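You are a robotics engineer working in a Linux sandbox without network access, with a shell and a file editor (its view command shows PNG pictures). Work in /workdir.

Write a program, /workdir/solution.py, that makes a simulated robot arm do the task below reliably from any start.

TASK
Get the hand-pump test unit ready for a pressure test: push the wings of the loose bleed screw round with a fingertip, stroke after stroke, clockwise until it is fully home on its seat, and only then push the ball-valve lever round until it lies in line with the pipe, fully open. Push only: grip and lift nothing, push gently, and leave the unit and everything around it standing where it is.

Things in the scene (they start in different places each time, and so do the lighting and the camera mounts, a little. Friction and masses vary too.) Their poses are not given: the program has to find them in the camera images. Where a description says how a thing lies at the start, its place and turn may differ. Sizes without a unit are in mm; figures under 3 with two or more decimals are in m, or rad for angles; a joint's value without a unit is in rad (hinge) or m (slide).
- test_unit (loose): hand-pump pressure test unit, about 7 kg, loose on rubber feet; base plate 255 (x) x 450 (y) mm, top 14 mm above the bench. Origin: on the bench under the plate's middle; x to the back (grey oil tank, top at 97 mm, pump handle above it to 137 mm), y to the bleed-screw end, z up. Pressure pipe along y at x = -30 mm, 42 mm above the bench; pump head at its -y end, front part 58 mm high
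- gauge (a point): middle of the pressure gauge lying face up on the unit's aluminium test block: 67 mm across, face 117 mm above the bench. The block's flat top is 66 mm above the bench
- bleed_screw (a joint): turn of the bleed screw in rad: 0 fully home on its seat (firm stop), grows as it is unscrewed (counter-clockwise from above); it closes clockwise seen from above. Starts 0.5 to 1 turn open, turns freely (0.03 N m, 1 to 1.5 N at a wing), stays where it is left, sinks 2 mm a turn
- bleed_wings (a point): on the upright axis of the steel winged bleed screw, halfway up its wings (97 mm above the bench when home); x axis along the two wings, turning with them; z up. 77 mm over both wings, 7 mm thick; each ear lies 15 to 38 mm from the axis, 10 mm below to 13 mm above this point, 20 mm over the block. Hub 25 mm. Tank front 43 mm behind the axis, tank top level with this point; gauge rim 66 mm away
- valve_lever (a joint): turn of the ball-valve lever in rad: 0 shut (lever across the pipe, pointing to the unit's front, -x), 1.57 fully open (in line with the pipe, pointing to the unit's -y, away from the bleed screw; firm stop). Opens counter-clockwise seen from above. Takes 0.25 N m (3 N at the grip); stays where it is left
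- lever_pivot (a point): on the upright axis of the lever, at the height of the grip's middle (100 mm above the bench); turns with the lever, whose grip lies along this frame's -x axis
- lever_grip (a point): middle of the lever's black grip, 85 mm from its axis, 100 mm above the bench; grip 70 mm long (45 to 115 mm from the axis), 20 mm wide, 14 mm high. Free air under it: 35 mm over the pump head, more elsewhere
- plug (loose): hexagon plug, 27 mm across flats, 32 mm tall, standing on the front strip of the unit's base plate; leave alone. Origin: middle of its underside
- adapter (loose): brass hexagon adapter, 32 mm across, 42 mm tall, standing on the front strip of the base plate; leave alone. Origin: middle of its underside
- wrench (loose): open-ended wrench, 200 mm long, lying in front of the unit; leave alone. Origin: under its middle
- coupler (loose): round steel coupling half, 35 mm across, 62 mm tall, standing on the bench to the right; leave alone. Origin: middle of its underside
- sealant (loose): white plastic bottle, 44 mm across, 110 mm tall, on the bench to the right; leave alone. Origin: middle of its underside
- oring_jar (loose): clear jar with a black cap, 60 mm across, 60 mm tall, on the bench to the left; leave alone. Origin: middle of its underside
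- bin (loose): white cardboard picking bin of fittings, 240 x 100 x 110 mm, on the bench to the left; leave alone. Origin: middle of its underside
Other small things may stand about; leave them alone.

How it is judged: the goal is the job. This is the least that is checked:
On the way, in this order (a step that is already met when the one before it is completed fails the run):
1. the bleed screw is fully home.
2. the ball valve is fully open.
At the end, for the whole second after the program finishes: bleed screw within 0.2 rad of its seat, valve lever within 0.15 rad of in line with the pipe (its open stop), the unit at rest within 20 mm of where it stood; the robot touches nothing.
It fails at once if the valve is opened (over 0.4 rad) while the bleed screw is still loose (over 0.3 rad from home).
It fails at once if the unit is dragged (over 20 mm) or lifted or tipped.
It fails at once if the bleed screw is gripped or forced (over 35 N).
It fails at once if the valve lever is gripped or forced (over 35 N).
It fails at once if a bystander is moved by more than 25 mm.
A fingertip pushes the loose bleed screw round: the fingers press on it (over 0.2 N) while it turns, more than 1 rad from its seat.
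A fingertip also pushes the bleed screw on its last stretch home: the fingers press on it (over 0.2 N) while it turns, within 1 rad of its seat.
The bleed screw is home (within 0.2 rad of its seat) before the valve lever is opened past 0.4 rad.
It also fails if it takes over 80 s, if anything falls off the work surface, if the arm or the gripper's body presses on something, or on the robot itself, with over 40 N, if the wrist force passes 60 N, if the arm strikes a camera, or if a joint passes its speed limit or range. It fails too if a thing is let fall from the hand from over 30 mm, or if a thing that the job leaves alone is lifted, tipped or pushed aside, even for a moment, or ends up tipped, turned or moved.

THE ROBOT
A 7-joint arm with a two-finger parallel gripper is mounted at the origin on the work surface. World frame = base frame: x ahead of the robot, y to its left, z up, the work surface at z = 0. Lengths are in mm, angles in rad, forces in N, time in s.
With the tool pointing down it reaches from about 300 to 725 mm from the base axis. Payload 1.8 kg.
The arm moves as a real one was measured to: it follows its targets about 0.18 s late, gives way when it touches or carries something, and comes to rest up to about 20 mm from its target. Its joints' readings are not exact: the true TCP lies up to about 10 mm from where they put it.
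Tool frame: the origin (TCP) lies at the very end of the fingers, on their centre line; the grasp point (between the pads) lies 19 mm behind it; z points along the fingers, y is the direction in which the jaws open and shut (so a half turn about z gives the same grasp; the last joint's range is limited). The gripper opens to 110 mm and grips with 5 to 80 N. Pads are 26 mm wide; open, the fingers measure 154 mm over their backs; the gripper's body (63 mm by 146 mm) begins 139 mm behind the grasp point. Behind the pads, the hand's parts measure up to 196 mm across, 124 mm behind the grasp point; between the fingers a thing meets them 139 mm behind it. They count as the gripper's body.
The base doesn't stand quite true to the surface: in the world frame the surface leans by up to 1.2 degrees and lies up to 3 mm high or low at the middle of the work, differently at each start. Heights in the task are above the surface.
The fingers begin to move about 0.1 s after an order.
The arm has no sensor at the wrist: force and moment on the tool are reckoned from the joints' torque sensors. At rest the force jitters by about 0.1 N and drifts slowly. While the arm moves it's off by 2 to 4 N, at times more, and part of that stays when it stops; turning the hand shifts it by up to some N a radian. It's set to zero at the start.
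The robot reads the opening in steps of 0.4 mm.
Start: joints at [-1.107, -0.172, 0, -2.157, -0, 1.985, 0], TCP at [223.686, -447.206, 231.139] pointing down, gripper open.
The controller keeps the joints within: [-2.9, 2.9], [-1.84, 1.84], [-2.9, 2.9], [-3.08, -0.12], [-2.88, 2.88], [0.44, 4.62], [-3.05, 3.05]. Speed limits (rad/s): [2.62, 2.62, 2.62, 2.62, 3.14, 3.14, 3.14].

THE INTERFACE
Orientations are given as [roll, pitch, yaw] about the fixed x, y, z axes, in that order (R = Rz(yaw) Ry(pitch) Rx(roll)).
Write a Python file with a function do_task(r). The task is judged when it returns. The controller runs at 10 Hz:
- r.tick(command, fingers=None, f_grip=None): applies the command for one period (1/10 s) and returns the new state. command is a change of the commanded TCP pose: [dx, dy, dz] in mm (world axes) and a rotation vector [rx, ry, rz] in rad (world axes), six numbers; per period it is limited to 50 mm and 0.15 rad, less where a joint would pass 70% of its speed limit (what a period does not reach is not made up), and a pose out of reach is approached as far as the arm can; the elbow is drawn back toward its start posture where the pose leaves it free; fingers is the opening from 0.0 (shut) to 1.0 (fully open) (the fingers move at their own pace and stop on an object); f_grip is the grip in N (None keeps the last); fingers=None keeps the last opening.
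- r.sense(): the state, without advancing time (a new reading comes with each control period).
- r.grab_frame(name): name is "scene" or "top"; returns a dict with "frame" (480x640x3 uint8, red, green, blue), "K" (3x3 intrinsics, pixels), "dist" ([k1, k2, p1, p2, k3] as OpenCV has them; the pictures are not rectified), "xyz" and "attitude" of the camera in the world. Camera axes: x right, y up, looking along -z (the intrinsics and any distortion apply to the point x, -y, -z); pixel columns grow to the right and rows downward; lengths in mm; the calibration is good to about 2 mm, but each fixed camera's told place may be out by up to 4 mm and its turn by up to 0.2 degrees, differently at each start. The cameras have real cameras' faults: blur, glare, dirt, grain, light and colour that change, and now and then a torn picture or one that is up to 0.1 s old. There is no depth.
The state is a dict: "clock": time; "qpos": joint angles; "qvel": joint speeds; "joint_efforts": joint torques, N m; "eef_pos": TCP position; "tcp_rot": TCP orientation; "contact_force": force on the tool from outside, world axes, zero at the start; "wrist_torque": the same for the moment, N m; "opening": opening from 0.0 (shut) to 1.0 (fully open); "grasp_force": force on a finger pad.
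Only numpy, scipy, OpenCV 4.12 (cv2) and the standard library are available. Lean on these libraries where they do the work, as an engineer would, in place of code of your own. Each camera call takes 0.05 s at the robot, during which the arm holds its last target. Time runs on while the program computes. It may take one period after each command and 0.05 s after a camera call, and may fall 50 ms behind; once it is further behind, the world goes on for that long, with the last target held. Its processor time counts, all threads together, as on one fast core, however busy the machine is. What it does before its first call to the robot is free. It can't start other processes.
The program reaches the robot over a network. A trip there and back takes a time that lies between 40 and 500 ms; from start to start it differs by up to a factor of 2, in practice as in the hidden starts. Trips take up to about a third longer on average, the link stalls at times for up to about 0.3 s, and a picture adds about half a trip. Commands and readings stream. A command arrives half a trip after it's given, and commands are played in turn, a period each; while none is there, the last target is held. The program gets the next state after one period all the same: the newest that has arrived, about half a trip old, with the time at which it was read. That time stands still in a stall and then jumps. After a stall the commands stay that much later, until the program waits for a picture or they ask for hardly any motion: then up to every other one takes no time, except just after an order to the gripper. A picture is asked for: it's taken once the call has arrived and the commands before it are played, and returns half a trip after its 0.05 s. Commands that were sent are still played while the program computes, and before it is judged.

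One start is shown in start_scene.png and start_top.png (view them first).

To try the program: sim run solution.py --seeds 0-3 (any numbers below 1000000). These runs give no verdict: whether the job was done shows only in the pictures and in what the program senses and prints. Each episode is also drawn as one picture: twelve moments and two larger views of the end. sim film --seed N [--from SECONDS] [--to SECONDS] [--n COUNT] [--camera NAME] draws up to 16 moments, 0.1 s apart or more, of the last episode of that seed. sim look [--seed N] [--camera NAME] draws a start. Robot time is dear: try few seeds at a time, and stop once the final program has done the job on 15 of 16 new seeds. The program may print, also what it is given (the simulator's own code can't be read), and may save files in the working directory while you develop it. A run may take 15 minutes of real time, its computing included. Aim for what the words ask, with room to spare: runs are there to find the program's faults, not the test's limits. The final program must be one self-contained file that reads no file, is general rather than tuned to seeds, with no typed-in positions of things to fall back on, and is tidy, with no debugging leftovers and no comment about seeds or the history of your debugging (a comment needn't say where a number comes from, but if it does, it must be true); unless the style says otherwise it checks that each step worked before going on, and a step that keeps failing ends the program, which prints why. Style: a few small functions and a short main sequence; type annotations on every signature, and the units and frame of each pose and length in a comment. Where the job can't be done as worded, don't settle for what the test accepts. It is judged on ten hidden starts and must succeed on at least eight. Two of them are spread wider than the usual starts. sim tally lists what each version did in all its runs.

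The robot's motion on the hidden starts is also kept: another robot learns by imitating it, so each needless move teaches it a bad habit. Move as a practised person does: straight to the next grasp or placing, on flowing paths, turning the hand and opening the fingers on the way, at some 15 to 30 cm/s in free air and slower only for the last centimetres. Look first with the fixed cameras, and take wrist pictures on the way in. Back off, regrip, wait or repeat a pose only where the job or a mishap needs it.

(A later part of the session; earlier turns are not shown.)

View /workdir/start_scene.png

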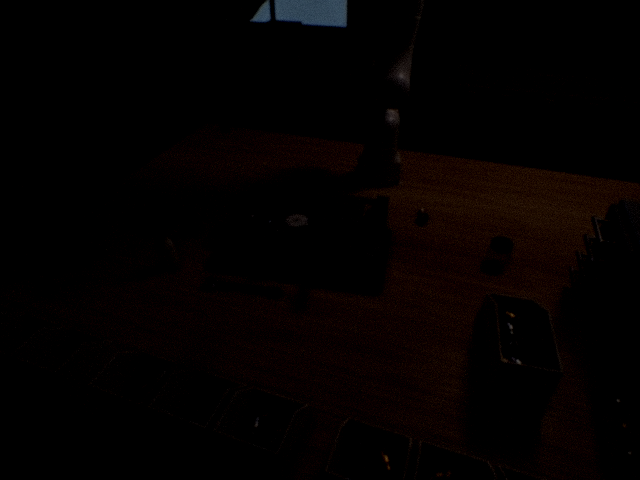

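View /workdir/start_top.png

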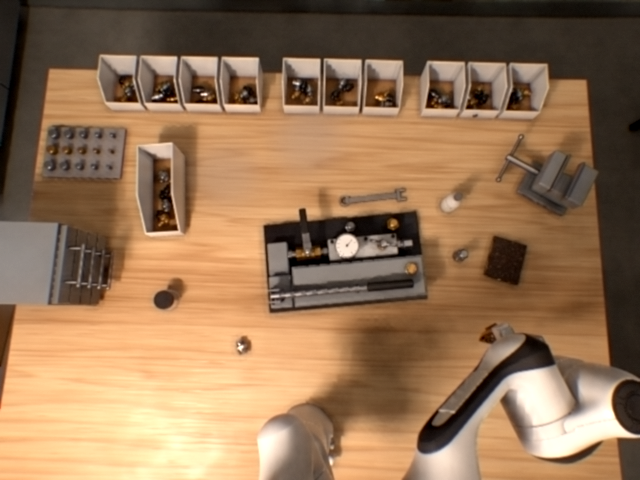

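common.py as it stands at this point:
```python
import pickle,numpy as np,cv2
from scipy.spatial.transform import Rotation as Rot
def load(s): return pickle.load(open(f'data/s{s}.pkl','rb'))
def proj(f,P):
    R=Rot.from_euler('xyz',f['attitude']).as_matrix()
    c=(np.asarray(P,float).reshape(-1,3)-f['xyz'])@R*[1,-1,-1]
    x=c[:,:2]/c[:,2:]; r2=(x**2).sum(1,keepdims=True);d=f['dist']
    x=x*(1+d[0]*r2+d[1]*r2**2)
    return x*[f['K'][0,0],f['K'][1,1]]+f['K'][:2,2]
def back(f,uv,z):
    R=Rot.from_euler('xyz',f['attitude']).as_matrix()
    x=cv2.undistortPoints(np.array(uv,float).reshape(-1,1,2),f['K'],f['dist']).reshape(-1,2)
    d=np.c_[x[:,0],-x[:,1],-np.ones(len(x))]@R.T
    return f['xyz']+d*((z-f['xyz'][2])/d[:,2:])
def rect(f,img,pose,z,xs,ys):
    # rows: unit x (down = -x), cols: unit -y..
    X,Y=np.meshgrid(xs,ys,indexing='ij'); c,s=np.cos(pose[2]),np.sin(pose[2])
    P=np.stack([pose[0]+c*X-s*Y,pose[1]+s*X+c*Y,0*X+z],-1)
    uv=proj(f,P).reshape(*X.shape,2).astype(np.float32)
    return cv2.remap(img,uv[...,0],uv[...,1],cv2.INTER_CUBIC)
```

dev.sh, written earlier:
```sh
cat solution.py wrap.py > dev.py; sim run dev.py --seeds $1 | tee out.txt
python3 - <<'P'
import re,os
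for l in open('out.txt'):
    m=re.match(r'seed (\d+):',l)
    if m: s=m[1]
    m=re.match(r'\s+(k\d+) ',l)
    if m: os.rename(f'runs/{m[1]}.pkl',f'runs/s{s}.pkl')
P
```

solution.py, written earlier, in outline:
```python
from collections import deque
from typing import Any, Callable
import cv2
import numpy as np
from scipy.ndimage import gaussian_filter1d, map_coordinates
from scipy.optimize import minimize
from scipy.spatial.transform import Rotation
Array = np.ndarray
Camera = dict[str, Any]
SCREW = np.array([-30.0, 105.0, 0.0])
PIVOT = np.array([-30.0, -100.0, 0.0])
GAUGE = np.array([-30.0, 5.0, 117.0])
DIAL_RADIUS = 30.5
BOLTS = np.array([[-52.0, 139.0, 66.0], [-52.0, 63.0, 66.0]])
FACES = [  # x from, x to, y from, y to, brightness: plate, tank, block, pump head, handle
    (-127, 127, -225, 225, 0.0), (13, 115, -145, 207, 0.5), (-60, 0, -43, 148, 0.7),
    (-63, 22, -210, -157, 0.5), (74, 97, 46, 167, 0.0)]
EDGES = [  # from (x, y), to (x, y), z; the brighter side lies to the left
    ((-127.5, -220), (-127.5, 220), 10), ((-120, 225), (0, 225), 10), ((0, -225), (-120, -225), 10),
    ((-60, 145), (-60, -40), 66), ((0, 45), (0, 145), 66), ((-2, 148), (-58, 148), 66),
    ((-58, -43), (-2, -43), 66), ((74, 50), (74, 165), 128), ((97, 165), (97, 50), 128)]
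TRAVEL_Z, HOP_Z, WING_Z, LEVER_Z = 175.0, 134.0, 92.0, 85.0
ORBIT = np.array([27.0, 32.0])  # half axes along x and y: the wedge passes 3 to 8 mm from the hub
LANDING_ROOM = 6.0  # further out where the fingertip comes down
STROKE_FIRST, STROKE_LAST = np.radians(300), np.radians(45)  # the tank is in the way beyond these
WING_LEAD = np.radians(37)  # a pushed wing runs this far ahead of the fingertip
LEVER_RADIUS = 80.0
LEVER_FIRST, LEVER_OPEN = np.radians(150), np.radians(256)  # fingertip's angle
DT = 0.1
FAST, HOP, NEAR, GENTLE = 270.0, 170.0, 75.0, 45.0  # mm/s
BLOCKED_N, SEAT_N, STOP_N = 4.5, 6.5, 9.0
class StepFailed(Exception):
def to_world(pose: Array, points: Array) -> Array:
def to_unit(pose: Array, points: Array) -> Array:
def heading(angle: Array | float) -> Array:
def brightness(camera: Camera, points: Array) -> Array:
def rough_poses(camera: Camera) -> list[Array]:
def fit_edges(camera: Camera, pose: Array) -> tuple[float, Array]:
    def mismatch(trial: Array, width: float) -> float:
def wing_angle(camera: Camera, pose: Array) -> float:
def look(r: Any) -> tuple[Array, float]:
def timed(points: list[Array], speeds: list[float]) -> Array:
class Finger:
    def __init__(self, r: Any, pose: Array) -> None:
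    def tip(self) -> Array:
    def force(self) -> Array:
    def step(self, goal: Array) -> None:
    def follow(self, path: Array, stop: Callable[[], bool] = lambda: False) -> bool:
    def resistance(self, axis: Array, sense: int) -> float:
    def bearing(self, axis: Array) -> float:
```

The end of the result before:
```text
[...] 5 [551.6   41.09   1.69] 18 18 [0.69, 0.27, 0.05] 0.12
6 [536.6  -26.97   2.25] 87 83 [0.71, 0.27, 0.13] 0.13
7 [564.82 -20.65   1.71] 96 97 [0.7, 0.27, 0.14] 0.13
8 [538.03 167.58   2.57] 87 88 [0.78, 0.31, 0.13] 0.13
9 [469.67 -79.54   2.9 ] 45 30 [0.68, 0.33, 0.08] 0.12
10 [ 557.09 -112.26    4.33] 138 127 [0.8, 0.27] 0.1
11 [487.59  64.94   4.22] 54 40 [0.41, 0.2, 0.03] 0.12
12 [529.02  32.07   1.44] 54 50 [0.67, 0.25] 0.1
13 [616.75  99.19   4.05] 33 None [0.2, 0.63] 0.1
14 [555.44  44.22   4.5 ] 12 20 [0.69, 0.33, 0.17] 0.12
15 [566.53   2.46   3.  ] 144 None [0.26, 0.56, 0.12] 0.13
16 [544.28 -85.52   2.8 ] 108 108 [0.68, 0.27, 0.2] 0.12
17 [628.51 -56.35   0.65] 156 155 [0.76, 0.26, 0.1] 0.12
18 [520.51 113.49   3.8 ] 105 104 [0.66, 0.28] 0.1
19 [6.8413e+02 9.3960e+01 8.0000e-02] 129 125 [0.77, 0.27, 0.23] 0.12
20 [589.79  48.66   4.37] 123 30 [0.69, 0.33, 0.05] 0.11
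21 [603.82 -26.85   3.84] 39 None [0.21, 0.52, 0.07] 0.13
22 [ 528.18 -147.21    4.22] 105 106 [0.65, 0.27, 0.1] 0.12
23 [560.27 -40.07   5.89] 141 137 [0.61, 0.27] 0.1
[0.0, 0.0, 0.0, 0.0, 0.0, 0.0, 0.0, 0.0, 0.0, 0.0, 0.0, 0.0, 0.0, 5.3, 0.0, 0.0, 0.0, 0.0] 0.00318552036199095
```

```bash
cd /workdir; cat > show.py <<'E'
import sys,pickle,numpy as np,cv2
from common import rect
import solution as S
np.set_printoptions(precision=1,suppress=True,linewidth=200)
seeds=[int(x) for x in sys.argv[1].split(',')];o=[]
for s in seeds:
    d=pickle.load(open(f'runs/s{s}.pkl','rb'));p=d['pose']
    if len(sys.argv)>2:
        for i,l in enumerate(d['log']):
            t=l['tip']-S.SCREW if l['tip'][1]>10 else l['tip']-S.PIVOT
            print(i,'%.2f'%l['s']['clock'],l['goal'],l['tip'],'r%.0f a%.0f'%(np.hypot(*t[:2]),np.degrees(np.arctan2(t[1],t[0]))%360),'F',l['force'],'tr',l['trim'],'g%.1f'%l['s']['grasp_force'])
    col=[]
    for k in ('pics','end'):
        im=np.median([f['frame'] for f in d[k][:3]],0).astype(np.uint8)
        c=rect(d[k][0],im,p,103,np.arange(40,-150,-.55),np.arange(170,-230,-.55));c=np.clip(c*(230/np.percentile(c,98)),0,255).astype(np.uint8).copy()
        if k=='pics':
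            P=lambda t:(int((170-t[1])/.55),int((40-t[0])/.55))
            for l in d['log']:
                if l['goal'][2]<112: cv2.circle(c,P(l['goal']),1,(0,120,255))
                if l['tip'][2]<112: cv2.circle(c,P(l['tip']),2,(255,0,0) if np.linalg.norm(l['force'])>4 else (0,255,0),-1)
            cv2.putText(c,str(s),(5,20),0,.7,(255,255,0),2)
        else:
            cam={**d[k][0],'grey':cv2.GaussianBlur(np.log(im.mean(2)+10,dtype=np.float32),(0,0),.5)}
            m,p2=S.fit_edges(cam,p);print(s,'end wings',np.degrees(S.wing_angle(cam,p)).round(),'moved',(p2-p)*[1,1,57.3])
        col.append(c)
    o.append(np.hstack(col))
cv2.imwrite('m.png',np.vstack(o)[...,::-1])
E
bash dev.sh 3; python3 show.py 3 v
```

View /workdir/m.png

```text
seed 3: ran (22.32 s, 0.08 s of it while the program computed)
  peaks (forces smoothed over 0.04 s; joint_speed as a share of its limit): {'wrist_N': 14.47, 'joint_speed': 0.29}
  printed:
    unit at [575.49 -29.35   1.49], wings at 126 deg
    stroke from 216 to 57 deg: free
    stroke from 290 to 59 deg: free
    stroke from 292 to 228 deg: seated
    lever pushed to 247 deg: True
    k291042 t=18.5
seed 3 drawn, picture: /workdir/pics/film_26_3.png
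1 run
0 0.62 [-444.6  316.3  229.6] [-445.1  316.6  229.7] r466 a153 F [-0.   0.1  0.1] tr [0. 0. 0.] g0.0
1 0.72 [-441.7  314.5  229. ] [-445.1  316.6  229.7] r466 a153 F [-0.3 -0.1 -0.4] tr [-0. -0. -0.] g0.0
2 0.82 [-433.1  309.3  227.2] [-445.1  316.5  229.7] r466 a153 F [-0.2  0.1 -0.6] tr [ 0. -0.  0.] g0.0
3 0.92 [-417.3  299.8  224.4] [-443.9  315.6  229.1] r464 a153 F [-0.7  0.6 -0.9] tr [-0.  0. -0.] g0.0
4 1.02 [-396.5  287.3  220.9] [-438.9  312.7  226.7] r459 a153 F [-1.3  0.6 -0.7] tr [-0.1  0.   0.1] g0.0
5 1.12 [-374.   273.7  217.3] [-428.   306.9  223.2] r446 a153 F [-0.5 -0.4 -0.3] tr [-0.   0.1  0.4] g0.0
6 1.22 [-351.1  260.   213.5] [-410.9  297.3  219.6] r427 a153 F [-0.9  0.6 -0.1] tr [0.2 0.2 1. ] g0.0
7 1.32 [-328.2  246.2  209.8] [-389.1  284.1  216.5] r401 a153 F [0.1 0.4 0. ] tr [0.3 0.1 1.8] g0.0
8 1.42 [-305.3  232.4  206. ] [-364.6  268.8  213.9] r373 a154 F [ 0.7 -0.  -0.7] tr [0.7 0.2 2.4] g0.0
9 1.52 [-282.4  218.6  202.3] [-339.5  254.   211.5] r344 a154 F [-0.6 -0.2  0.2] tr [ 0.7 -0.   2.8] g0.0
10 1.62 [-259.5  204.8  198.5] [-315.2  240.3  209. ] r316 a155 F [ 0.4  0.6 -0.2] tr [ 0.7 -0.3  2.8] g0.0
11 1.72 [-236.6  191.   194.8] [-291.6  227.2  206.2] r289 a155 F [0.4 0.5 0.7] tr [ 1.1 -0.4  2.6] g0.0
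12 1.82 [-213.7  177.2  191.1] [-268.7  214.4  202.9] r263 a155 F [-0.2 -0.2 -0.3] tr [ 1.5 -0.7  2.1] g0.0
13 1.92 [-190.8  163.4  187.3] [-246.7  201.3  199.3] r237 a156 F [-0.1  0.3 -0.2] tr [ 2.2 -1.   1.6] g0.0
14 2.02 [-167.9  149.6  183.6] [-225.4  187.6  196.3] r212 a157 F [ 0.5  0.3 -0.2] tr [ 2.7 -1.5  1.1] g0.0
15 2.12 [-145.4  136.1  179.7] [-204.4  172.7  193.8] r187 a159 F [-0.8  0.   0.6] tr [ 3.  -2.1  0.5] g0.0
16 2.22 [-124.7  123.6  175.1] [-182.6  158.2  189.2] r162 a161 F [1.5 0.1 0.1] tr [ 3.1 -2.3 -0.3] g0.0
17 2.32 [-107.5  113.3  169.2] [-160.4  145.2  183.5] r136 a163 F [-0.5 -0.1 -0.3] tr [ 3.1 -2.2 -0.9] g0.0
18 2.42 [-93.2 104.6 162.3] [-138.9  132.8  177.9] r112 a166 F [ 0.3 -0.5 -0.1] tr [ 3.2 -2.1 -1.2] g0.0
19 2.52 [-80.1  96.7 155. ] [-118.9  121.3  172.2] r90 a170 F [ 0.5 -0.1  0.6] tr [ 3.2 -2.3 -1.1] g0.0
20 2.62 [-68.5  89.8 147.6] [-101.5  111.2  165.8] r72 a175 F [0.5 0.8 0.1] tr [ 3.5 -2.2 -1. ] g0.0
21 2.72 [-60.5  85.  140.2] [-86.5 102.7 158.9] r56 a182 F [ 0.1 -0.4 -0.3] tr [ 3.7 -2.4 -0.8] g0.0
22 2.82 [-57.3  83.1 132.7] [-74.1  95.3 151.7] r45 a192 F [-0.7 -0.6  0.1] tr [ 4.  -2.6 -0.8] g0.0
23 2.92 [-56.7  82.7 125.2] [-64.5  89.1 144.3] r38 a205 F [ 0.5  0.1 -0.2] tr [ 4.3 -2.7 -0.8] g0.0
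24 3.02 [-56.7  82.7 117.7] [-58.   84.7 136.6] r35 a216 F [ 0.1 -0.7 -0.4] tr [ 4.6 -2.8 -0.8] g0.0
25 3.12 [-56.7  82.7 110.2] [-54.7  82.1 128.9] r34 a223 F [-0.1 -0.4  0.4] tr [ 4.8 -3.  -0.9] g0.0
26 3.22 [-56.7  82.8 103. ] [-54.1  80.2 121.9] r35 a226 F [-0.5 -0.   0.9] tr [ 4.6 -3.5 -0.9] g0.0
27 3.32 [-57.   83.7  97. ] [-55.1  78.4 115.4] r37 a227 F [-0.6  1.2  0.6] tr [ 4.  -3.9 -0.9] g0.0
28 3.42 [-57.5  86.   93.4] [-56.3  76.9 109. ] r39 a227 F [-0.6  0.9  0.4] tr [ 3.1 -4.2 -0.9] g0.0
29 3.52 [-58.2  89.7  92.2] [-57.3  76.8 102.3] r39 a226 F [-0.1 -0.6  0.5] tr [ 2.  -4.2 -0.9] g0.0
30 3.62 [-58.5  94.   92. ] [-58.4  79.7  96. ] r38 a222 F [ 0.3  0.2 -0.8] tr [ 0.8 -4.  -0.7] g0.0
31 3.72 [-58.4  98.5  92. ] [-59.9  85.4  90.2] r36 a213 F [ 0.2  0.9 -0.4] tr [ 0.  -3.6 -0.5] g0.0
32 3.82 [-57.9 102.9  92. ] [-61.5  92.1  85.9] r34 a202 F [0.6 0.2 0.2] tr [-0.2 -3.2  0.1] g0.0
33 3.92 [-57.1 107.3  92. ] [-62.8  98.5  84.3] r33 a191 F [ 0.7  0.2 -0.7] tr [-0.3 -2.5  1.3] g0.0
34 4.02 [-56.2 111.7  92. ] [-63.1 103.9  85. ] r33 a182 F [ 0.8 -0.8 -0.7] tr [-0.2 -1.7  2.8] g0.0
35 4.12 [-55. 116.  92.] [-62.8 107.4  87.2] r33 a176 F [-1.  -0.5  0.6] tr [ 0.1 -0.6  4.2] g0.6
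36 4.22 [-53.4 120.2  92. ] [-62.  110.6  89.9] r33 a170 F [-0.7 -1.   0.2] tr [0.3 0.5 5.2] g0.6
37 4.32 [-51.3 124.1  92. ] [-60.4 114.2  92. ] r32 a163 F [-0.9  0.2 -0.3] tr [0.7 1.5 5.6] g0.5
38 4.42 [-48.6 127.7  92. ] [-57.6 118.2  93.5] r31 a154 F [-1.4  0.8  0.7] tr [1.  2.4 5.6] g0.5
39 4.52 [-45.4 130.8  92. ] [-54.3 122.2  94.5] r30 a145 F [-1.5  0.5  1.3] tr [1.3 2.9 5.3] g0.6
40 4.62 [-41.8 133.3  92. ] [-50.9 125.9  95.1] r30 a135 F [-0.9 -0.6  0.9] tr [1.5 3.2 4.8] g0.6
41 4.72 [-37.8 135.2  92. ] [-47.6 129.4  95.4] r30 a126 F [-0.9  0.4  0.7] tr [1.6 3.3 4.2] g0.7
42 4.82 [-33.5 136.3  92. ] [-44.2 132.5  95.5] r31 a117 F [-0.3  0.2  1.5] tr [1.7 3.4 3.5] g0.8
43 4.92 [-29.1 136.5  92. ] [-40.6 135.   95.4] r32 a109 F [-1.9  0.1  0.7] tr [1.8 3.5 2.8] g0.8
44 5.02 [-24.7 135.9  92. ] [-36.7 137.2  95.1] r33 a102 F [-1.9  0.2  0. ] tr [2.  3.5 2.1] g0.7
45 5.12 [-20.6 134.5  92. ] [-32.4 139.3  94.2] r34 a94 F [-1.7 -0.4  0.5] tr [2.3 3.6 1.5] g0.6
46 5.22 [-16.8 132.4  92. ] [-27.6 140.4  93.3] r35 a86 F [-0.9  0.7 -0.9] tr [2.9 3.6 1.1] g0.5
47 5.32 [-13.7 130.2  92. ] [-22.9 140.   93.2] r36 a79 F [-1.   0.4  0.4] tr [3.7 3.3 0.8] g0.5
48 5.42 [-11.8 128.5  92. ] [-18.5 138.8  93.5] r36 a71 F [-1.6  0.9 -0.1] tr [4.5 3.  0.6] g0.5
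49 5.52 [-11.  127.8  92. ] [-14.6 137.1  93.6] r36 a64 F [-0.8  0.9 -0.5] tr [5.3 2.5 0.3] g0.5
50 5.62 [-11.  127.8  92. ] [-11.3 134.3  93.8] r35 a57 F [-0.7  0.6 -0.7] tr [ 6.2  1.9 -0.1] g0.5
51 5.72 [-11.1 128.2  92.9] [ -9.2 131.3  93.5] r34 a52 F [0.2 0.6 0.9] tr [ 6.9  1.3 -0.4] g0.6
52 5.82 [-11.1 129.7  97.4] [ -8.3 129.2  92.9] r32 a48 F [0.  0.3 1.3] tr [ 7.5  0.9 -0.5] g0.6
53 5.92 [-11.3 131.9 107.9] [ -8.3 128.1  92.3] r32 a47 F [ 0.1  1.3 -0.3] tr [ 7.6  0.3 -0.4] g0.5
54 6.02 [-11.6 130.9 120.8] [ -8.7 127.9  92.4] r31 a47 F [ 0.5  1.4 -0.6] tr [ 7.6 -0.2 -0.4] g0.5
55 6.12 [-12.5 123.6 129.8] [ -9.4 126.7  94. ] r30 a46 F [ 1.2  2.  -1.4] tr [ 7.6 -0.7 -0.5] g0.5
56 6.22 [-14.  110.2 133.3] [-10.5 124.4 100.1] r27 a45 F [-0.1  2.8 -1.4] tr [ 7.2 -1.  -0.6] g0.5
57 6.32 [-15.7  94.6 133.7] [-11.9 119.1 110.7] r23 a38 F [ 0.8  2.2 -1.3] tr [ 6.1 -1.1 -0.7] g0.0
58 6.42 [-17.2  80.9 132.3] [-13.6 107.2 123.1] r17 a8 F [-0.1  0.8  0.6] tr [ 3.6 -0.8 -0.6] g0.0
59 6.52 [-18.1  72.8 128.4] [-15.9  94.2 133.1] r18 a323 F [0.4 0.6 0.4] tr [ 3.5 -0.9  1.5] g0.0
60 6.62 [-18.4  69.9 122.2] [-17.8  82.1 137.3] r26 a298 F [ 0.4 -0.4  1.3] tr [ 3.4 -0.9  1.6] g0.0
61 6.72 [-18.5  69.4 114.9] [-19.   72.2 135.7] r35 a288 F [ 0.2 -0.1  0.2] tr [ 3.4 -0.7  0.6] g0.0
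62 6.82 [-18.5  69.4 107.4] [-19.6  67.  129.6] r39 a285 F [-0.4  0.1 -0.1] tr [ 2.9 -0.4 -0.6] g0.0
63 6.92 [-18.7  69.4 100.4] [-19.7  66.8 121. ] r40 a285 F [ 0.1 -0.1 -0.6] tr [ 1.9 -0.  -1.1] g0.0
64 7.02 [-20.   69.3  95. ] [-19.5  68.4 111.8] r38 a286 F [-1.   0.4 -0.2] tr [ 1.3  0.3 -1.1] g0.0
65 7.12 [-23.   69.4  92.6] [-19.1  68.2 104.1] r38 a287 F [-1.1 -0.3 -1.1] tr [ 1.1  0.5 -1.2] g0.0
66 7.22 [-27.1  69.9  92.1] [-19.2  67.3  98. ] r39 a286 F [ 0.5 -1.1 -1.2] tr [ 0.9  0.6 -1.2] g0.0
67 7.32 [-31.4  71.   92. ] [-20.6  66.8  93.7] r39 a284 F [ 0.3  0.5 -1.5] tr [ 0.4  0.6 -1.2] g0.0
68 7.42 [-35.5  72.7  92. ] [-23.6  66.9  91.5] r39 a279 F [ 0.4  0.4 -1.4] tr [-0.1  0.6 -1.1] g0.0
69 7.52 [-39.4  74.9  92. ] [-27.8  67.7  90.7] r37 a273 F [ 0.2 -0.  -1.7] tr [-0.6  0.7 -0.9] g0.0
70 7.62 [-43.1  77.4  92. ] [-32.   69.1  89.4] r36 a267 F [ 0.1 -0.6 -0.7] tr [-1.   0.8 -0.6] g0.0
71 7.72 [-46.6  80.2  92. ] [-35.9  72.1  87.4] r33 a260 F [ 0.6 -1.  -0.5] tr [-1.4  1.  -0.1] g0.0
72 7.82 [-49.6  83.5  92. ] [-39.7  76.5  85.9] r30 a251 F [ 0.3 -1.3 -1.1] tr [-1.5  1.1  0.9] g0.4
73 7.92 [-52.1  87.2  92. ] [-42.9  78.7  86.6] r29 a244 F [ 0.2 -2.6 -1.8] tr [-1.3  0.9  2.1] g1.0
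74 8.02 [-54.   91.2  92. ] [-45.5  81.   88.3] r29 a237 F [ 0.6 -2.5 -1.2] tr [-1.2  0.7  3.2] g1.1
75 8.12 [-55.5  95.4  92. ] [-47.8  83.9  90. ] r28 a230 F [ 0.2 -2.6 -1.7] tr [-1.   0.6  3.9] g1.3
76 8.22 [-56.3  99.8  92. ] [-50.1  86.6  91.6] r27 a223 F [ 0.2 -2.8 -2.5] tr [-0.8  0.3  4.3] g1.2
77 8.32 [-56.7 104.2  92. ] [-52.1  90.   92.9] r27 a214 F [-0.  -3.  -1.6] tr [-0.8  0.3  4.3] g1.2
78 8.42 [-56.5 108.7  92. ] [-53.6  94.   93.7] r26 a205 F [-0.6 -3.1 -1.8] tr [-0.7  0.1  4.1] g1.1
79 8.52 [-55.8 113.1  92. ] [-54.8  98.4  94.4] r26 a195 F [ 0.1 -2.5 -2. ] tr [-0.7  0.1  4.1] g1.0
80 8.62 [-54.5 117.4  92. ] [-55.6 103.3  94.7] r26 a184 F [-0.1 -2.3 -1.3] tr [-0.7 -0.1  3.6] g0.9
81 8.72 [-52.8 121.5  92. ] [-55.8 108.7  94.7] r26 a172 F [-0.5 -1.4 -0.2] tr [-0.6 -0.3  3.1] g0.7
82 8.82 [-50.4 125.3  92. ] [-55.4 114.4  94.4] r27 a160 F [-0.8 -1.4 -0.7] tr [-0.7 -0.5  2.6] g0.6
83 8.92 [-47.6 128.7  92. ] [-54.6 120.3  93.6] r29 a148 F [-0.7 -0.3 -0.5] tr [-0.6 -0.5  2.1] g0.5
84 9.02 [-44.3 131.6  92. ] [-53.  125.5  92.9] r31 a138 F [-1.  -1.3 -0.3] tr [-0.5 -0.3  1.8] g0.6
85 9.12 [-40.5 134.   92. ] [-51.  129.6  92.5] r32 a130 F [-1.2 -1.1 -0.4] tr [-0.3  0.1  1.6] g0.6
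86 9.22 [-36.4 135.6  92. ] [-48.5 133.   92.1] r34 a123 F [-1.9 -0.  -0.1] tr [0.2 0.5 1.5] g0.6
87 9.32 [-32.1 136.4  92. ] [-45.7 135.8  92. ] r35 a117 F [-1.3 -0.2 -0.8] tr [0.9 1.  1.5] g0.7
88 9.42 [-27.7 136.4  92. ] [-42.3 137.9  91.9] r35 a110 F [-2.3 -0.6 -0.9] tr [1.6 1.4 1.5] g0.7
89 9.52 [-23.4 135.5  92. ] [-38.2 139.5  91.8] r35 a103 F [-2.  -0.4 -0.2] tr [2.4 1.7 1.5] g0.6
90 9.62 [-19.3 133.8  92. ] [-33.5 140.2  91.7] r35 a96 F [-2.   0.1 -0.5] tr [3.2 1.9 1.5] g0.6
91 9.72 [-15.7 131.6  92. ] [-28.6 140.   91.7] r35 a88 F [-1.9  0.1 -0.2] tr [4.  2.  1.6] g0.5
92 9.82 [-12.9 129.5  92. ] [-24.  139.6  91.8] r35 a80 F [-1.3  0.1 -1.1] tr [4.8 1.9 1.6] g0.5
93 9.92 [-11.5 128.2  92. ] [-19.9 138.4  92.2] r35 a73 F [-1.5  1.2 -1.3] tr [5.5 1.7 1.7] g0.5
94 10.02 [-11.  127.7  92. ] [-16.4 135.8  93.2] r34 a66 F [-0.1  1.3 -0.3] tr [6.2 1.3 1.6] g0.5
95 10.12 [-11.  127.7  92. ] [-13.7 132.4  93.8] r32 a59 F [-0.1  1.7 -1.1] tr [6.7 0.9 1.4] g0.6
96 10.22 [-11.1 128.   93. ] [-12.  129.5  93.7] r30 a54 F [-0.6  1.6 -0.7] tr [7.  0.7 1. ] g0.6
97 10.32 [-11.8 129.1  97.6] [-11.4 127.6  93.3] r29 a51 F [-0.8  1.5 -1.1] tr [7.1 0.6 0.7] g0.5
98 10.42 [-12.9 130.4 108.4] [-11.3 126.6  92.9] r29 a49 F [-0.8  2.1 -1.7] tr [7.  0.7 0.7] g0.5
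99 10.52 [-13.7 128.8 121.2] [-11.3 126.1  93.3] r28 a49 F [-0.5  2.6 -1.8] tr [6.8 0.7 0.7] g0.5
100 10.62 [-14.4 121.  130. ] [-11.9 124.3  95.2] r26 a47 F [-0.1  2.1 -2.9] tr [6.4 0.8 0.6] g0.5
101 10.72 [-15.2 107.5 133.3] [-13.3 121.7 101.5] r24 a45 F [-0.5  1.4 -3.4] tr [6.4 0.8 0.6] g0.6
102 10.82 [-16.2  91.9 133.6] [-14.8 115.9 112.2] r19 a35 F [-0.1  1.6 -1.5] tr [6.4 0.8 0.6] g0.0
103 10.92 [-17.   79.  131.8] [-15.5 104.2 124.6] r15 a357 F [-0.2  0.9 -0.5] tr [3.7 1.3 1. ] g0.0
104 11.02 [-17.4  72.2 127.4] [-15.9  91.7 134.4] r19 a317 F [-0.2 -0.5 -0.2] tr [3.6 1.3 2.7] g0.0
105 11.12 [-17.5  70.1 120.8] [-16.1  79.9 138.3] r29 a299 F [ 0.2 -0.2  0.2] tr [3.6 1.3 2.5] g0.0
106 11.22 [-17.5  69.8 113.4] [-16.3  70.9 136.1] r37 a292 F [-0.7 -0.2  0.2] tr [3.2 1.2 1.3] g0.0
107 11.32 [-17.6  69.8 106. ] [-16.5  67.  129.4] r40 a290 F [-0.1 -0.2 -0.8] tr [ 2.4  1.  -0. ] g0.0
108 11.42 [-18.   69.8  99.2] [-16.7  67.9 120.3] r39 a290 F [ 0.2  0.2 -0.4] tr [ 1.3  1.  -0.5] g0.0
109 11.52 [-19.6  69.7  94.4] [-16.9  69.2 111.2] r38 a290 F [ 0.4  0.2 -1.2] tr [ 0.9  0.8 -0.5] g0.0
110 11.62 [-22.9  69.6  92.4] [-17.2  68.6 103.7] r39 a289 F [ 0.5  0.1 -0.2] tr [ 0.7  0.7 -0.5] g0.0
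111 11.72 [-27.1  70.1  92. ] [-18.   67.7  97.8] r39 a288 F [ 0.5  0.8 -1. ] tr [ 0.5  0.6 -0.5] g0.0
112 11.82 [-31.4  71.2  92. ] [-19.9  67.2  93.8] r39 a285 F [ 0.3  0.5 -1.1] tr [ 0.   0.6 -0.5] g0.0
113 11.92 [-35.5  72.9  92. ] [-22.9  67.3  92. ] r38 a281 F [ 1.4 -0.4 -1.5] tr [-0.4  0.6 -0.4] g0.0
114 12.02 [-39.4  75.1  92. ] [-26.6  68.   91.4] r37 a275 F [ 1.2  0.4 -0.4] tr [-0.9  0.6 -0.3] g0.0
115 12.12 [-43.2  77.5  92. ] [-30.6  69.4  90. ] r36 a269 F [ 0.9 -0.8 -0.6] tr [-1.3  0.7 -0.2] g0.0
116 12.22 [-46.6  80.3  92. ] [-34.4  72.3  88. ] r33 a262 F [ 0.8  0.  -0.9] tr [-1.6  0.8  0.2] g0.0
117 12.32 [-49.6  83.6  92. ] [-37.9  76.7  86.5] r29 a254 F [ 0.2 -1.4 -1.3] tr [-1.6  0.8  1. ] g1.0
118 12.42 [-52.1  87.3  92. ] [-41.2  78.2  87.2] r29 a247 F [ 0.5 -2.3 -0.6] tr [-1.3  0.5  2.1] g1.1
119 12.52 [-54.   91.3  92. ] [-43.7  80.3  88.8] r28 a241 F [ 1.6 -1.9 -1.7] tr [-1.   0.3  3. ] g1.1
120 12.62 [-55.5  95.5  92. ] [-46.2  83.   90.4] r27 a234 F [ 3.  -5.5 -4.2] tr [-0.8  0.1  3.7] g2.8
121 12.72 [-56.4  99.9  92. ] [-47.8  83.   92.2] r28 a231 F [ 1.7 -4.5 -3.1] tr [-0.8  0.1  3.7] g2.5
122 12.82 [-56.7 104.3  92. ] [-48.8  83.2  93.5] r29 a229 F [ 2.8 -5.5 -2.9] tr [-0.8  0.1  3.7] g3.2
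123 12.92 [-56.5 108.8  92. ] [-49.3  83.4  94.3] r29 a228 F [ 3.2 -7.6 -4.1] tr [-0.8  0.1  3.7] g3.9
124 13.02 [-56.5 108.8  92. ] [-49.5  83.5  94.7] r29 a228 F [ 3.4 -9.3 -5.3] tr [-0.8  0.1  3.7] g4.7
125 13.12 [-56.5 108.8  92. ] [-49.5  83.6  95. ] r29 a228 F [  3.4 -10.1  -5.8] tr [-0.8  0.1  3.7] g5.3
126 13.22 [-56.5 108.8  92. ] [-49.5  83.6  95.3] r29 a228 F [  2.9 -10.9  -6. ] tr [-0.8  0.1  3.7] g5.5
127 13.32 [-56.3 107.9  92.4] [-49.6  83.6  95.5] r29 a227 F [  3.  -10.7  -6. ] tr [-0.8  0.1  3.7] g5.5
128 13.42 [-55.1 103.6  94.4] [-49.6  83.6  95.6] r29 a227 F [  3.1 -10.7  -6.5] tr [-0.8  0.1  3.7] g5.4
129 13.52 [-52.7  95.  100. ] [-49.7  83.6  95.6] r29 a227 F [  3.2 -10.3  -6.3] tr [-0.8  0.1  3.7] g5.2
130 13.62 [-50.8  87.  109.9] [-49.7  82.8  96.1] r30 a228 F [ 1.4 -5.  -4.3] tr [-0.8  0.1  3.7] g2.5
131 13.72 [-50.8  81.1 121.7] [-49.7  82.5  98. ] r30 a229 F [ 0.5 -2.  -3.6] tr [-0.8  0.1  3.7] g1.1
132 13.82 [-53.3  72.8 130.1] [-49.3  82.3 103.3] r30 a230 F [ 0.4  0.3 -1.4] tr [-0.8  0.1  3.7] g0.0
133 13.92 [-57.8  59.8 133.4] [-48.9  79.7 112.1] r32 a233 F [ 1.1  0.4 -1.5] tr [-2.  -0.2  4.6] g0.0
134 14.02 [-63.1  44.3 134. ] [-49.4  73.4 123.4] r37 a238 F [ 0.8 -0.1 -0.4] tr [-3.1 -0.5  5.1] g0.0
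135 14.12 [-68.7  28.3 134. ] [-51.4  64.7 134.1] r46 a242 F [ 0.7  0.9 -0.4] tr [-3.8 -1.   5.6] g0.0
136 14.22 [-74.3  12.2 134. ] [-55.7  53.7 141.4] r57 a243 F [0.3 0.1 0.7] tr [-4.  -1.8  5.2] g0.0
137 14.32 [-79.8  -3.8 134. ] [-61.9  40.7 144.5] r72 a244 F [-0.2  0.7 -0.3] tr [-4.2 -2.6  3.6] g0.0
138 14.42 [-85.4 -19.8 134. ] [-69.   26.2 144.3] r88 a244 F [-1.1 -0.4 -0.4] tr [-4.4 -3.1  1.5] g0.0
139 14.52 [-90.8 -35.4 133.7] [-76.3  10.7 142.1] r105 a244 F [ 0.6  0.7 -0. ] tr [-4.5 -3.1 -0.5] g0.0
140 14.62 [-95.3 -48.6 132.4] [-83.2  -5.2 138.9] r109 a119 F [-0.7 -0.1 -0.9] tr [-4.5 -2.8 -2.2] g0.0
141 14.72 [-98.1 -56.6 128.6] [-89.5 -20.9 135.5] r99 a127 F [0.  0.5 0.4] tr [-4.2 -2.4 -3.1] g0.0
142 14.82 [-99.1 -59.5 122.5] [-94.9 -35.7 131.8] r91 a135 F [-0.6 -0.8  0.1] tr [-3.8 -1.8 -3.4] g0.0
143 14.92 [-99.3 -60.  115.2] [-98.9 -48.1 127.1] r86 a143 F [-0.1 -0.3  0. ] tr [-3.5 -1.  -3.1] g0.0
144 15.02 [-99.3 -60.  107.7] [-101.2  -56.2  120.7] r84 a148 F [-0.5 -0.  -0.1] tr [-3.  -0.5 -2.2] g0.0
145 15.12 [-99.3 -60.  100.3] [-101.7  -58.8  113.1] r83 a150 F [-0.3 -1.7  0.3] tr [-2.3 -0.2 -2.1] g0.0
146 15.22 [-99.6 -60.6  93.2] [-101.6  -57.9  105.9] r83 a150 F [ 0.1 -1.   1.1] tr [-2.   0.3 -2.1] g0.0
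147 15.32 [-100.8  -63.4   87.9] [-101.4  -55.8   99.5] r84 a148 F [0.9 0.  0.5] tr [-1.5  0.7 -2.2] g0.0
148 15.42 [-103.6  -70.    85.5] [-101.3  -54.6   93.7] r85 a148 F [-0.4 -0.7  0. ] tr [-0.6  1.1 -2.1] g0.0
149 15.52 [-106.6  -79.3   85. ] [-101.4  -55.4   88.5] r84 a148 F [ 0.5 -0.7 -0.6] tr [ 0.6  1.3 -2.1] g0.0
150 15.62 [-108.6  -89.4   85. ] [-101.9  -58.8   84.7] r83 a150 F [1.4 0.5 0.8] tr [ 1.8  1.5 -1.6] g0.0
151 15.72 [-109.3  -99.8   85. ] [-103.4  -67.4   83.3] r80 a156 F [ 0.5 -0.7 -1.1] tr [ 2.8  1.6 -0.9] g0.0
152 15.82 [-108.6 -110.2   85. ] [-105.7  -80.3   83.3] r78 a165 F [-0.4 -0.1  1.1] tr [ 3.1  1.7 -0.4] g0.0
153 15.92 [-106.6 -120.4   85. ] [-107.   -90.7   83.1] r78 a173 F [0.5 4.8 2.7] tr [ 3.   1.5 -0. ] g2.5
154 16.02 [-103.3 -130.2   85. ] [-106.9  -98.8   83.1] r77 a179 F [-0.4  5.4  1.1] tr [ 3.   1.5 -0. ] g2.5
155 16.12 [ -98.7 -139.6   85. ] [-106.  -105.2   83.3] r76 a184 F [-1.1  5.3  1.3] tr [ 3.   1.5 -0. ] g2.4
156 16.22 [ -92.9 -148.2   85. ] [-104.7 -111.3   83.4] r76 a189 F [-0.7  5.7  1.9] tr [ 3.   1.5 -0. ] g2.4
157 16.32 [ -86.1 -156.    85. ] [-101.9 -119.4   83.4] r74 a195 F [-1.3  4.9  1.6] tr [ 3.   1.5 -0. ] g2.5
158 16.42 [ -78.3 -162.9   85. ] [ -97.6 -128.    83.5] r73 a203 F [-1.8  5.9  2.8] tr [ 3.   1.5 -0. ] g2.5
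159 16.52 [ -69.9 -168.6   85. ] [ -92.1 -136.2   83.6] r72 a210 F [-1.6  5.5  1.8] tr [ 3.   1.5 -0. ] g2.5
160 16.62 [ -61.8 -172.9   85. ] [ -86.1 -144.3   83.6] r71 a218 F [-2.5  4.8  1.6] tr [ 3.   1.5 -0. ] g2.5
161 16.72 [ -55.3 -175.6   85. ] [ -79.9 -151.9   83.6] r72 a226 F [-4.1  3.3  1.7] tr [ 3.   1.5 -0. ] g2.4
162 16.82 [ -50.2 -177.2   85. ] [ -73.2 -158.6   83.7] r73 a234 F [-3.4  3.7  0.7] tr [ 3.   1.5 -0. ] g2.3
163 16.92 [ -45.7 -178.3   85. ] [ -66.5 -163.9   83.8] r74 a240 F [-2.5  3.6  1.9] tr [ 3.   1.5 -0. ] g2.2
164 17.02 [ -41.2 -179.    85. ] [ -60.8 -167.7   84. ] r74 a246 F [-3.3  1.9  1.9] tr [ 3.   1.5 -0. ] g2.3
165 17.12 [ -36.8 -179.6   85. ] [ -59.5 -169.    84.2] r75 a247 F [-5.3  2.1  2.2] tr [ 3.   1.5 -0. ] g2.9
166 17.22 [ -32.3 -179.8   85. ] [ -59.3 -169.3   84.3] r75 a247 F [-6.1  3.   3. ] tr [ 3.   1.5 -0. ] g3.8
167 17.32 [ -27.8 -179.8   85. ] [ -59.2 -169.3   84.3] r75 a247 F [-7.5  3.7  3.2] tr [ 3.   1.5 -0. ] g4.5
168 17.42 [ -23.3 -179.6   85. ] [ -59.  -169.3   84.3] r75 a247 F [-8.9  5.   4.2] tr [ 3.   1.5 -0. ] g5.3
169 17.52 [ -24.3 -179.3   85.2] [ -59.  -169.4   84.4] r75 a247 F [-10.4   5.4   4.3] tr [ 3.   1.5 -0. ] g6.1
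170 17.62 [ -29.1 -177.9   85.9] [ -59.  -169.4   84.4] r75 a247 F [-11.1   5.9   5.1] tr [ 3.   1.5 -0. ] g6.6
171 17.72 [ -39.7 -174.9   88.3] [ -59.2 -169.4   84.4] r75 a247 F [-9.6  5.9  5.2] tr [ 3.   1.5 -0. ] g5.9
172 17.82 [ -50.9 -171.7   94.2] [ -59.6 -169.4   84.4] r75 a247 F [-6.8  4.2  4.6] tr [ 3.   1.5 -0. ] g4.5
173 17.92 [ -57.  -169.9  105.6] [ -60.1 -169.4   84.6] r76 a247 F [-2.9  1.5  2.2] tr [ 3.   1.5 -0. ] g2.4
174 18.02 [ -58.8 -169.4  121. ] [ -60.4 -169.6   85.4] r76 a246 F [-0.1 -0.3 -0.4] tr [ 3.   1.5 -0. ] g0.4
175 18.12 [ -59.  -169.3  137.7] [ -60.2 -171.    89.5] r77 a247 F [ 0.1 -0.9 -0.7] tr [3.6 3.3 1.7] g0.0
176 18.22 [ -59.  -169.3  153.9] [ -60.9 -173.4   99.5] r80 a247 F [-0.5 -1.4 -1.1] tr [3.9 5.2 2.7] g0.0
177 18.32 [ -59.  -169.3  166.6] [ -61.4 -173.5  114.9] r80 a247 F [-0.1 -1.4 -1.2] tr [3.3 6.3 3.3] g0.0
178 18.42 [ -59.  -169.3  173. ] [ -61.1 -173.   134.4] r79 a247 F [-0.5 -0.3 -1.2] tr [2.6 7.  3.4] g0.0
179 18.52 [ -59.  -169.3  174.7] [ -60.3 -172.4  153.6] r78 a247 F [-0.2 -0.8  0.4] tr [1.9 7.5 3.4] g0.0
3 end wings 0.0 moved [0.  0.1 0.1]
```

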